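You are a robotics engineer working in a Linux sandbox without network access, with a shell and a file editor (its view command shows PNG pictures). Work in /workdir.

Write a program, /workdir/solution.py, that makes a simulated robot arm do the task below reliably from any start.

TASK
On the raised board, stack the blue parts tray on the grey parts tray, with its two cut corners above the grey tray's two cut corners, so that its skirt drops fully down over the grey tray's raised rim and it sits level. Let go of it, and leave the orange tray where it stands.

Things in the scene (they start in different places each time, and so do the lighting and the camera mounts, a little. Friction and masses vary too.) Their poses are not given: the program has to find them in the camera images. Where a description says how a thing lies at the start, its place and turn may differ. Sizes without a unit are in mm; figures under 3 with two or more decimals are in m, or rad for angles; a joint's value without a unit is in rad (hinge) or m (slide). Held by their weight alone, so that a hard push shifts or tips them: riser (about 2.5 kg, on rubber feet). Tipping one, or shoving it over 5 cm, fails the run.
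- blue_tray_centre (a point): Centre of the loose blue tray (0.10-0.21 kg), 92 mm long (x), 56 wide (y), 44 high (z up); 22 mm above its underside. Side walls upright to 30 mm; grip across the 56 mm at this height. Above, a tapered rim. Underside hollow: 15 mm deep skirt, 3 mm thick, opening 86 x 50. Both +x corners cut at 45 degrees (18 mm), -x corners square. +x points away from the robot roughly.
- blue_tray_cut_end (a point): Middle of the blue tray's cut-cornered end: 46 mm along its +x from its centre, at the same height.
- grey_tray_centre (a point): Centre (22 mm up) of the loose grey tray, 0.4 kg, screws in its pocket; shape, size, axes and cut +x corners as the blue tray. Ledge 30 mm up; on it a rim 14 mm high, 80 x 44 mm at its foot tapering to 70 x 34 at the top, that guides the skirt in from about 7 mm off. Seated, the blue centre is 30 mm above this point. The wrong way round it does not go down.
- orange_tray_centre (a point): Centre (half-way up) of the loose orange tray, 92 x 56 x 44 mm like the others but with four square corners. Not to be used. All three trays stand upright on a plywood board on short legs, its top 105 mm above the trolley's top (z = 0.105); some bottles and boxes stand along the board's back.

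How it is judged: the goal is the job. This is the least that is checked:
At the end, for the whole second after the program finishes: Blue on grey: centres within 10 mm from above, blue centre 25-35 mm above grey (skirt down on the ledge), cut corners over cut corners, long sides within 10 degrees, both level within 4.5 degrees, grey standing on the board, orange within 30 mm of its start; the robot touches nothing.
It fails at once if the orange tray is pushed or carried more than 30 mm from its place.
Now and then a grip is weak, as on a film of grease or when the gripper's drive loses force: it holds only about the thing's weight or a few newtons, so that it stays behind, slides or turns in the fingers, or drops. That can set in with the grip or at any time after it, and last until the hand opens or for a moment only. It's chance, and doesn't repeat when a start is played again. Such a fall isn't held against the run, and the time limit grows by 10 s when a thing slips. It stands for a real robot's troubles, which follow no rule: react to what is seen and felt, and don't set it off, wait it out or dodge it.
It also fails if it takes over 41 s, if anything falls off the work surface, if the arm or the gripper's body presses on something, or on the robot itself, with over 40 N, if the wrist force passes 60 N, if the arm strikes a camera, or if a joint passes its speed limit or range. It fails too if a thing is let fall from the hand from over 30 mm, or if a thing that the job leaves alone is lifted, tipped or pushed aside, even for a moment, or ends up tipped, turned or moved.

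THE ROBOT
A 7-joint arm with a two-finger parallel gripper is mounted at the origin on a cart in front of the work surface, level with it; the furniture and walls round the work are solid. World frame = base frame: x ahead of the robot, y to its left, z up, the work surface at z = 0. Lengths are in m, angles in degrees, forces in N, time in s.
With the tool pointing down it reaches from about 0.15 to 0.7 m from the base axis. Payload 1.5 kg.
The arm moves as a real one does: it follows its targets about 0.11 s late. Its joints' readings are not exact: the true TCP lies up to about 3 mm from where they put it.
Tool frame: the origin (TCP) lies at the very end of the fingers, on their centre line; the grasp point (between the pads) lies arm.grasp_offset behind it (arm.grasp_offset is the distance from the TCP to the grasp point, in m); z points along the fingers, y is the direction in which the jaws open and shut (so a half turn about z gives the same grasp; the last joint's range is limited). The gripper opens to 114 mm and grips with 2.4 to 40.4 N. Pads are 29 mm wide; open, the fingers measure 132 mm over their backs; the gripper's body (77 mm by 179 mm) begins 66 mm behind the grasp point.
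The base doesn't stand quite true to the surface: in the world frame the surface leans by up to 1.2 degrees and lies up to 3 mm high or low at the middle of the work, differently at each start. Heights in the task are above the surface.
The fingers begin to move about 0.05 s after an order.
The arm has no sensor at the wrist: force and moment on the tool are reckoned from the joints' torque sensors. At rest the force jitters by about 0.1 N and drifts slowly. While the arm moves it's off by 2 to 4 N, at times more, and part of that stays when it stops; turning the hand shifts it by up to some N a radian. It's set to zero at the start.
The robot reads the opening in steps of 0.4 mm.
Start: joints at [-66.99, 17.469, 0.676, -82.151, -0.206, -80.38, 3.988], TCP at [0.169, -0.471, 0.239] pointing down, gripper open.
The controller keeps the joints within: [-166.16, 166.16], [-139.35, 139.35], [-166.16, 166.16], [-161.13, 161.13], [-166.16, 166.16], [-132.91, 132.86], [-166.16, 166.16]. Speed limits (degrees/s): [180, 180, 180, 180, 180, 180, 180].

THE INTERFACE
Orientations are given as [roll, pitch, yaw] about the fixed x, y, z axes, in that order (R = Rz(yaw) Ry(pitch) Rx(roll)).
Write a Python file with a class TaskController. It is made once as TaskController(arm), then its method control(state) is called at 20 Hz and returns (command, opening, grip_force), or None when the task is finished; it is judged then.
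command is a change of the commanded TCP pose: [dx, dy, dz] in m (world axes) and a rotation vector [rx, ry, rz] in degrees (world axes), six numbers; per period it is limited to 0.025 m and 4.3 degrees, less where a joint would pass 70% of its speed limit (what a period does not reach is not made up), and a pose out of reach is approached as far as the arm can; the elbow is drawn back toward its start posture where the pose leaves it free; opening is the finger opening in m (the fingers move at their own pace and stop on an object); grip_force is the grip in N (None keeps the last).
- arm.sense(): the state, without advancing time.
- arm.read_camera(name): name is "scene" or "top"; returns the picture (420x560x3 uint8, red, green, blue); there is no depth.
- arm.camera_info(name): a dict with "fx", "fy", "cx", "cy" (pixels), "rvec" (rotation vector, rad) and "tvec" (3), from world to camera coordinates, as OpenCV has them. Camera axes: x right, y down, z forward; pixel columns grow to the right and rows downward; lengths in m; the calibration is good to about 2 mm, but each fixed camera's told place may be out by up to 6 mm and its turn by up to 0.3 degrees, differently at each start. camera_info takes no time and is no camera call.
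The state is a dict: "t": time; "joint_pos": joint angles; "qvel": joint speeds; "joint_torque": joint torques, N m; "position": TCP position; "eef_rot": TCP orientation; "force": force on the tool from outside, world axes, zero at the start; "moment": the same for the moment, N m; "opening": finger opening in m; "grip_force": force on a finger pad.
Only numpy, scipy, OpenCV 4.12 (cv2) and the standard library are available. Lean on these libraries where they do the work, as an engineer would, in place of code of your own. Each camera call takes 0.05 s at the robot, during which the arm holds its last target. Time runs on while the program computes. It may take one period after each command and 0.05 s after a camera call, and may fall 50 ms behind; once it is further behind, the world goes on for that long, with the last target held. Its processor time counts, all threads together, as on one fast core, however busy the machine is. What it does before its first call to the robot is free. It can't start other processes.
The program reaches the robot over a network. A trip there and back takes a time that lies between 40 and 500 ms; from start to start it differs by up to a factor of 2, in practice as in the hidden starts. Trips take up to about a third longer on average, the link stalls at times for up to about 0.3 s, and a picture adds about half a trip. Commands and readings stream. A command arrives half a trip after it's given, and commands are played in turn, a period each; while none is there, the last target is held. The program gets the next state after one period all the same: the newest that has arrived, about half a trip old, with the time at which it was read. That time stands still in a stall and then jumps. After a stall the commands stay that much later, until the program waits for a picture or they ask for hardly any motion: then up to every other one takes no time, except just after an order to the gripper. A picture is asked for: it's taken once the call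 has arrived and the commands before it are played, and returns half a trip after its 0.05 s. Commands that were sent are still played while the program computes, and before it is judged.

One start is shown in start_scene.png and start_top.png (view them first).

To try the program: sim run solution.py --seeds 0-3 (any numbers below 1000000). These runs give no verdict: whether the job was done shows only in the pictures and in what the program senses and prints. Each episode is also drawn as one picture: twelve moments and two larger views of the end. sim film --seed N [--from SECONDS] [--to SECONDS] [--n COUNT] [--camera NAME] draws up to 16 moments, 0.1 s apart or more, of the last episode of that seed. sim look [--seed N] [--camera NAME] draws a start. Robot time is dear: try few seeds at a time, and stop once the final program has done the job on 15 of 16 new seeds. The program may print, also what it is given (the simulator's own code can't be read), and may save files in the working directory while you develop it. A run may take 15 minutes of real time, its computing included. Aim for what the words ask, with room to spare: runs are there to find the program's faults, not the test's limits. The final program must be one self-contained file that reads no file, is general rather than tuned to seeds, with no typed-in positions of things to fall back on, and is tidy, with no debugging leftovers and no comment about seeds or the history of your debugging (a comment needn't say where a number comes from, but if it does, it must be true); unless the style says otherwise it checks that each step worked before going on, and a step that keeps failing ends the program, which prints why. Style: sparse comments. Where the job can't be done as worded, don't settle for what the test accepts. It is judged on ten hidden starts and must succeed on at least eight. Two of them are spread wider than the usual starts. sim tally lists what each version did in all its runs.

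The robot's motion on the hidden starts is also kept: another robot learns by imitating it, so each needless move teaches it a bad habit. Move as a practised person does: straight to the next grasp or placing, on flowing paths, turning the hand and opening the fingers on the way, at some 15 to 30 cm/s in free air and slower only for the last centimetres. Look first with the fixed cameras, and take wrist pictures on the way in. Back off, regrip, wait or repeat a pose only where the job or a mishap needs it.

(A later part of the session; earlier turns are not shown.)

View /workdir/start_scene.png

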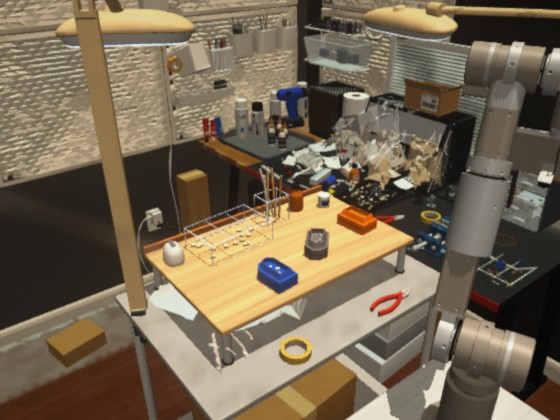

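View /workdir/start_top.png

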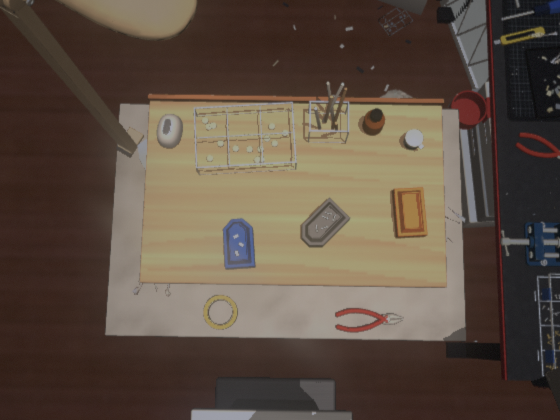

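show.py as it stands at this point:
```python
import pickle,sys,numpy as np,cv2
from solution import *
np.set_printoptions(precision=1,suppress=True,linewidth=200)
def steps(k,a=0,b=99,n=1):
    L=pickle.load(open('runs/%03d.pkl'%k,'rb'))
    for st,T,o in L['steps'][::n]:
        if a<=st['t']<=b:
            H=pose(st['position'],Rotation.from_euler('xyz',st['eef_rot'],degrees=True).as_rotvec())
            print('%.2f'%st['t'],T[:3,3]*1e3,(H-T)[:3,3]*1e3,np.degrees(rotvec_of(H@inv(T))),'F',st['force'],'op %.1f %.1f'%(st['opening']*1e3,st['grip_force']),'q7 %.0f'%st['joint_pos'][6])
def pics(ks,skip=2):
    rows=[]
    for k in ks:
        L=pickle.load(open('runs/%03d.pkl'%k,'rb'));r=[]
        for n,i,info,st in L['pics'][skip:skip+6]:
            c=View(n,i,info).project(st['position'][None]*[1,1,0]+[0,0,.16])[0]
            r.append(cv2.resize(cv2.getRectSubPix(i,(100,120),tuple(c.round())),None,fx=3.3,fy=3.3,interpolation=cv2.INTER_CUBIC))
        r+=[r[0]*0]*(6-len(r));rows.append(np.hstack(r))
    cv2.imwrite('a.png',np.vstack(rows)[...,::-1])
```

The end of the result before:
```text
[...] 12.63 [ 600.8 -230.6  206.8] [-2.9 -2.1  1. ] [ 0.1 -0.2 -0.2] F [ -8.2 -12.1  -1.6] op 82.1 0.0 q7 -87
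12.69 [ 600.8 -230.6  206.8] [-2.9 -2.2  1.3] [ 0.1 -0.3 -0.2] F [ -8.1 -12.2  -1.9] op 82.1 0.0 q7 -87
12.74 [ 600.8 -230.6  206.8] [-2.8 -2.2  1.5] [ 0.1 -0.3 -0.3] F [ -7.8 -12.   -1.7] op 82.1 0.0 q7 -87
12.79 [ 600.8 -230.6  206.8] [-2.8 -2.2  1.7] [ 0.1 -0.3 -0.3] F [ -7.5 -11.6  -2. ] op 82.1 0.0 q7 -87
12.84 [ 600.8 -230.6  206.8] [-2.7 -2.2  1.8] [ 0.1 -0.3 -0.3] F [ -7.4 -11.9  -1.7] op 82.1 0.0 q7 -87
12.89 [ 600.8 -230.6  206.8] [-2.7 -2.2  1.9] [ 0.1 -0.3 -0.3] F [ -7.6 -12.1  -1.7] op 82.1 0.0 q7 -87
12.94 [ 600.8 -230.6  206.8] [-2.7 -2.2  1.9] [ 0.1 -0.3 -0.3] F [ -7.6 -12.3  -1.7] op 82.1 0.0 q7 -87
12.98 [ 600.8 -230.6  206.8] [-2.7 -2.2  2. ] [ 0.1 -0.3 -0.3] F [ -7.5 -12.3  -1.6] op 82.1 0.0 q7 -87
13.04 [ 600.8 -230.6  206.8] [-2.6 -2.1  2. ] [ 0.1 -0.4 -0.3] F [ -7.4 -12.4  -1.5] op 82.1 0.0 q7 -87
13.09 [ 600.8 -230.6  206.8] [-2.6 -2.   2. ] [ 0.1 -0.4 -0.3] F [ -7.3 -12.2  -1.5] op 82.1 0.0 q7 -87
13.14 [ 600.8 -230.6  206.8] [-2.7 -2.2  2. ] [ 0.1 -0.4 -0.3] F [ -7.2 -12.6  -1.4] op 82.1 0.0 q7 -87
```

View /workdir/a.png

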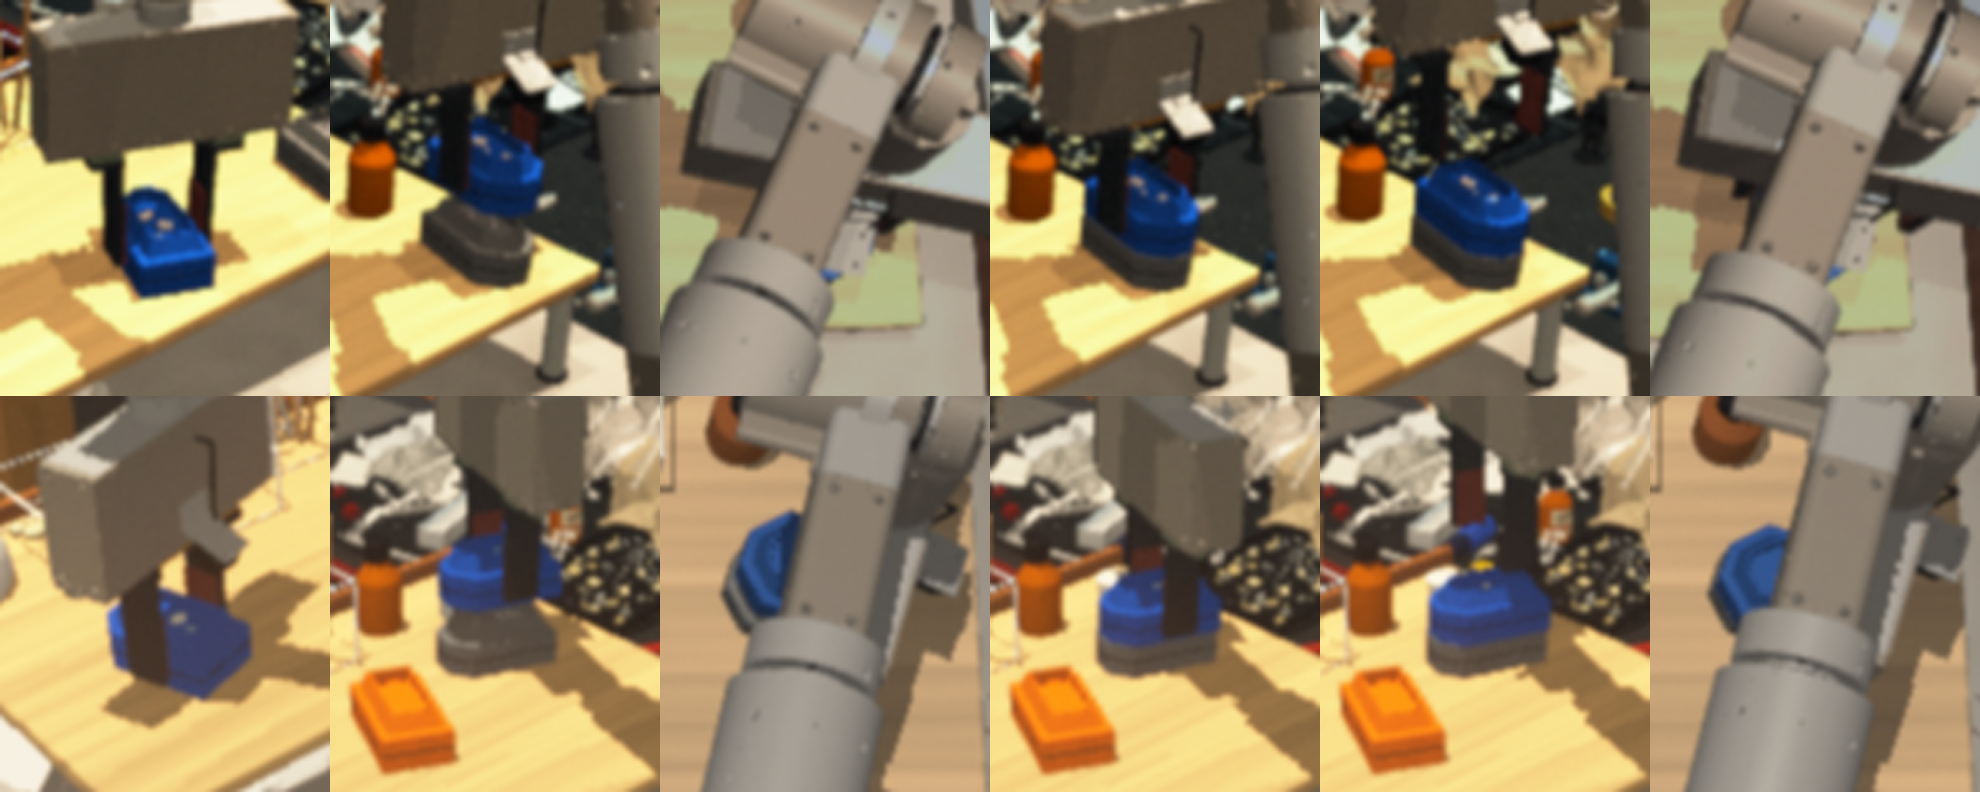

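```bash
cd /workdir; python3 -c "
from show import *
for k in (0,1):
  L=pickle.load(open('runs/%03d.pkl'%k,'rb'))
  for p in L['pics'][:2]: print(p[3]['t'],p[3]['position']*1e3,p[3]['eef_rot'])
steps(0,0,.6);steps(0,3.5,6,4)"
cat > p2.py <<'E'
import numpy as np
np.set_printoptions(precision=1,suppress=True,linewidth=200)
class TaskController:
    def __init__(s,a): s.k=0
    def control(s,st):
        s.k+=1;k=s.k
        if k<8 or (k>44 and k%3==0): print(k,st['position']*1e3,st['eef_rot'],st['joint_pos'])
        if k<8: return [0]*6,.1,None
        if k<48: return [.23/40,.27/40,.001,0,0,-2.5],.1,None
        if k<66: return [0,0,0,0,0,-2.5],.1,None
        if k<80: return [0]*6,.1,None
E
sim run p2.py --seeds 0
```

```text
0.1167 [ 172.3 -470.1  236. ] [-179.7    0.2  -70. ]
0.2583 [ 172.3 -470.1  236. ] [-179.7    0.2  -70. ]
0.1167 [ 171.8 -468.2  236.5] [-179.7    0.2  -70. ]
0.25 [ 171.6 -468.2  236.5] [-179.7    0.2  -70. ]
0.00 [ 172.4 -469.9  236. ] [-0.1 -0.1  0. ] [ 0.  -0.  -0.1] F [0. 0. 0.] op 114.2 0.0 q7 4
0.39 [ 172.9 -469.3  235.9] [-0.5 -0.8  0.1] [-0.  -0.  -0.4] F [ 0.2 -0.7 -0.1] op 114.2 0.0 q7 4
0.44 [ 174.  -467.8  235.7] [-1.5 -2.2  0.3] [ 0.  -0.  -1.3] F [ 0.8 -0.1  0.1] op 114.2 0.0 q7 4
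0.49 [ 176.  -465.1  235.3] [-3.6 -5.   0.8] [ 0.  -0.  -2.8] F [ 0.7 -0.1 -0.2] op 112.5 0.0 q7 4
0.54 [ 178.9 -461.   234.7] [-6.6 -9.1  1.3] [ 0.  -0.  -5.1] F [ 0.6  0.2 -0.5] op 108.2 0.0 q7 4
0.59 [ 182.8 -455.6  233.9] [-10.8 -14.6   2.3] [-0.   0.  -7.9] F [-0.1  0.3 -1.5] op 102.8 0.0 q7 4
3.54 [462.3 -73.  154.1] [-13.4 -13.2  26.5] [ 0.4  0.  -7. ] F [ 4.  -7.1  0.9] op 82.1 0.0 q7 -152
3.68 [462.4 -72.8 126.3] [-2.1 -2.  42.7] [ 0.4 -0.5 -1.6] F [ 5.3 -5.4  2.7] op 82.1 0.0 q7 -155
3.94 [462.4 -72.8 114.9] [-3.6 -1.6 23.2] [ 0.3  0.  -0.4] F [ 3.7 -5.8  1.6] op 82.1 0.0 q7 -155
4.14 [462.4 -72.8 113.5] [-3.7 -0.9  7.4] [ 0.4  0.1 -0.3] F [ 5.1 -6.2  0.1] op 82.1 0.0 q7 -155
4.34 [462.4 -72.8 113.5] [-3.7 -0.9  3. ] [ 0.3  0.1 -0.4] F [ 4.8 -5.5  1.5] op 82.1 0.0 q7 -155
4.54 [462.4 -72.8 113.5] [-4.  -0.9  2.5] [ 0.3  0.1 -0.4] F [ 5.4 -5.3  2. ] op 82.1 0.0 q7 -155
4.74 [462.4 -72.8 113.5] [-4.7 -0.7  2. ] [ 0.3  0.2 -0.3] F [ 6.3 -5.9  1.9] op 82.1 0.0 q7 -155
4.94 [462.4 -72.8 113.5] [-5.3 -0.6  1.6] [ 0.3  0.2 -0.3] F [ 5.8 -5.8  1.6] op 82.1 0.0 q7 -155
5.14 [462.4 -72.8 113.5] [-4.5 -0.6  2.1] [ 0.3  0.1 -0.3] F [ 5.7 -4.8  1.4] op 82.1 0.0 q7 -156
5.34 [462.4 -72.8 113.5] [-4.  -0.7  2.4] [ 0.3  0.1 -0.4] F [ 5.6 -5.1  1.2] op 82.1 0.0 q7 -156
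5.53 [462.4 -72.8 113.5] [-3.9 -0.7  2.5] [ 0.3  0.1 -0.4] F [ 5.9 -5.5  0.9] op 67.1 0.0 q7 -156
5.94 [462.4 -72.8 116.8] [-3.4 -0.3 -0.8] [ 0.4  0.  -0.4] F [ 5.4 -5.6  0.3] op 56.0 25.0 q7 -156
seed 0: ran (5.28 s)
  peaks (forces smoothed over 0.04 s; joint_speed as a share of its limit): {'wrist_N': 1.69, 'joint_speed': 0.69}
  printed:
    1 [ 171.3 -468.3  236.5] [-179.7    0.2  -70. ] [-66.9  17.5   0.8 -82.4   0.1 -80.3   3.9]
    2 [ 171.4 -468.3  236.5] [-179.7    0.2  -70. ] [-66.9  17.5   0.8 -82.4   0.1 -80.3   3.9]
    3 [ 171.6 -468.2  236.5] [-179.7    0.2  -70. ] [-66.9  17.5   0.8 -82.4   0.1 -80.3   3.9]
    4 [ 171.8 -468.2  236.5] [-179.7    0.2  -70. ] [-66.9  17.5   0.8 -82.4   0.1 -80.3   3.9]
    5 [ 171.5 -468.2  236.5] [-179.7    0.2  -70. ] [-66.9  17.5   0.8 -82.4   0.1 -80.3   3.9]
    6 [ 171.6 -468.2  236.5] [-179.7    0.2  -70. ] [-66.9  17.5   0.8 -82.4   0.1 -80.3   3.9]
    7 [ 171.7 -468.2  236.5] [-179.7    0.2  -70. ] [-66.9  17.5   0.8 -82.4   0.1 -80.3   3.9]
    45 [ 360.6 -239.3  270.7] [ 179.6    0.  -154.9] [-31.9   8.1   3.  -89.   -0.1 -83.3 126. ]
    48 [ 376.3 -220.1  274.9] [ 179.7    0.  -162. ] [-29.2   8.2   3.6 -88.1  -0.2 -83.9 136.4]
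    51 [ 394.1 -200.1  277.9] [ 179.7    0.2 -169.7] [-26.3   8.8   4.1 -87.   -0.2 -84.2 147.4]
    54 [ 396.8 -196.6  278.5] [ 179.8    0.  -176.8] [-25.2   9.    3.5 -86.7  -0.3 -84.4 155.1]
    57 [ 396.8 -196.7  278.5] [179.8   0.  175.6] [-23.6   9.2   1.7 -86.4  -0.  -84.4 162.4]
    60 [ 396.3 -197.2  276.9] [179.3  -0.1 169.6] [-13.3  11.5 -11.3 -84.5   2.9 -84.6 165.7]
    63 [ 395.9 -197.3  274.1] [178.8  -0.5 164.4] [ -0.1  15.8 -29.6 -82.1   8.8 -85.  165.9]
    66 [ 396.3 -197.4  272.7] [178.7  -0.7 158. ] [ 10.   21.6 -46.7 -80.   16.7 -86.  165.9]
    69 [ 397.2 -197.5  272.5] [178.9  -0.7 151.1] [ 15.8  28.1 -60.5 -78.5  25.2 -87.9 166. ]
    72 [ 397.7 -197.7  274.1] [179.   -0.5 149.9] [ 16.7  29.4 -63.1 -78.2  26.8 -88.5 165.9]
    75 [ 397.8 -199.4  275.3] [179.2  -0.3 149.8] [ 16.7  29.6 -63.5 -78.   26.9 -88.5 165.8]
    78 [ 398.1 -200.   275.6] [179.4  -0.3 149.8] [ 16.7  29.7 -63.6 -77.9  26.9 -88.5 165.7]
seed 0 drawn, picture: /workdir/pics/film_27_0.png
1 run
```

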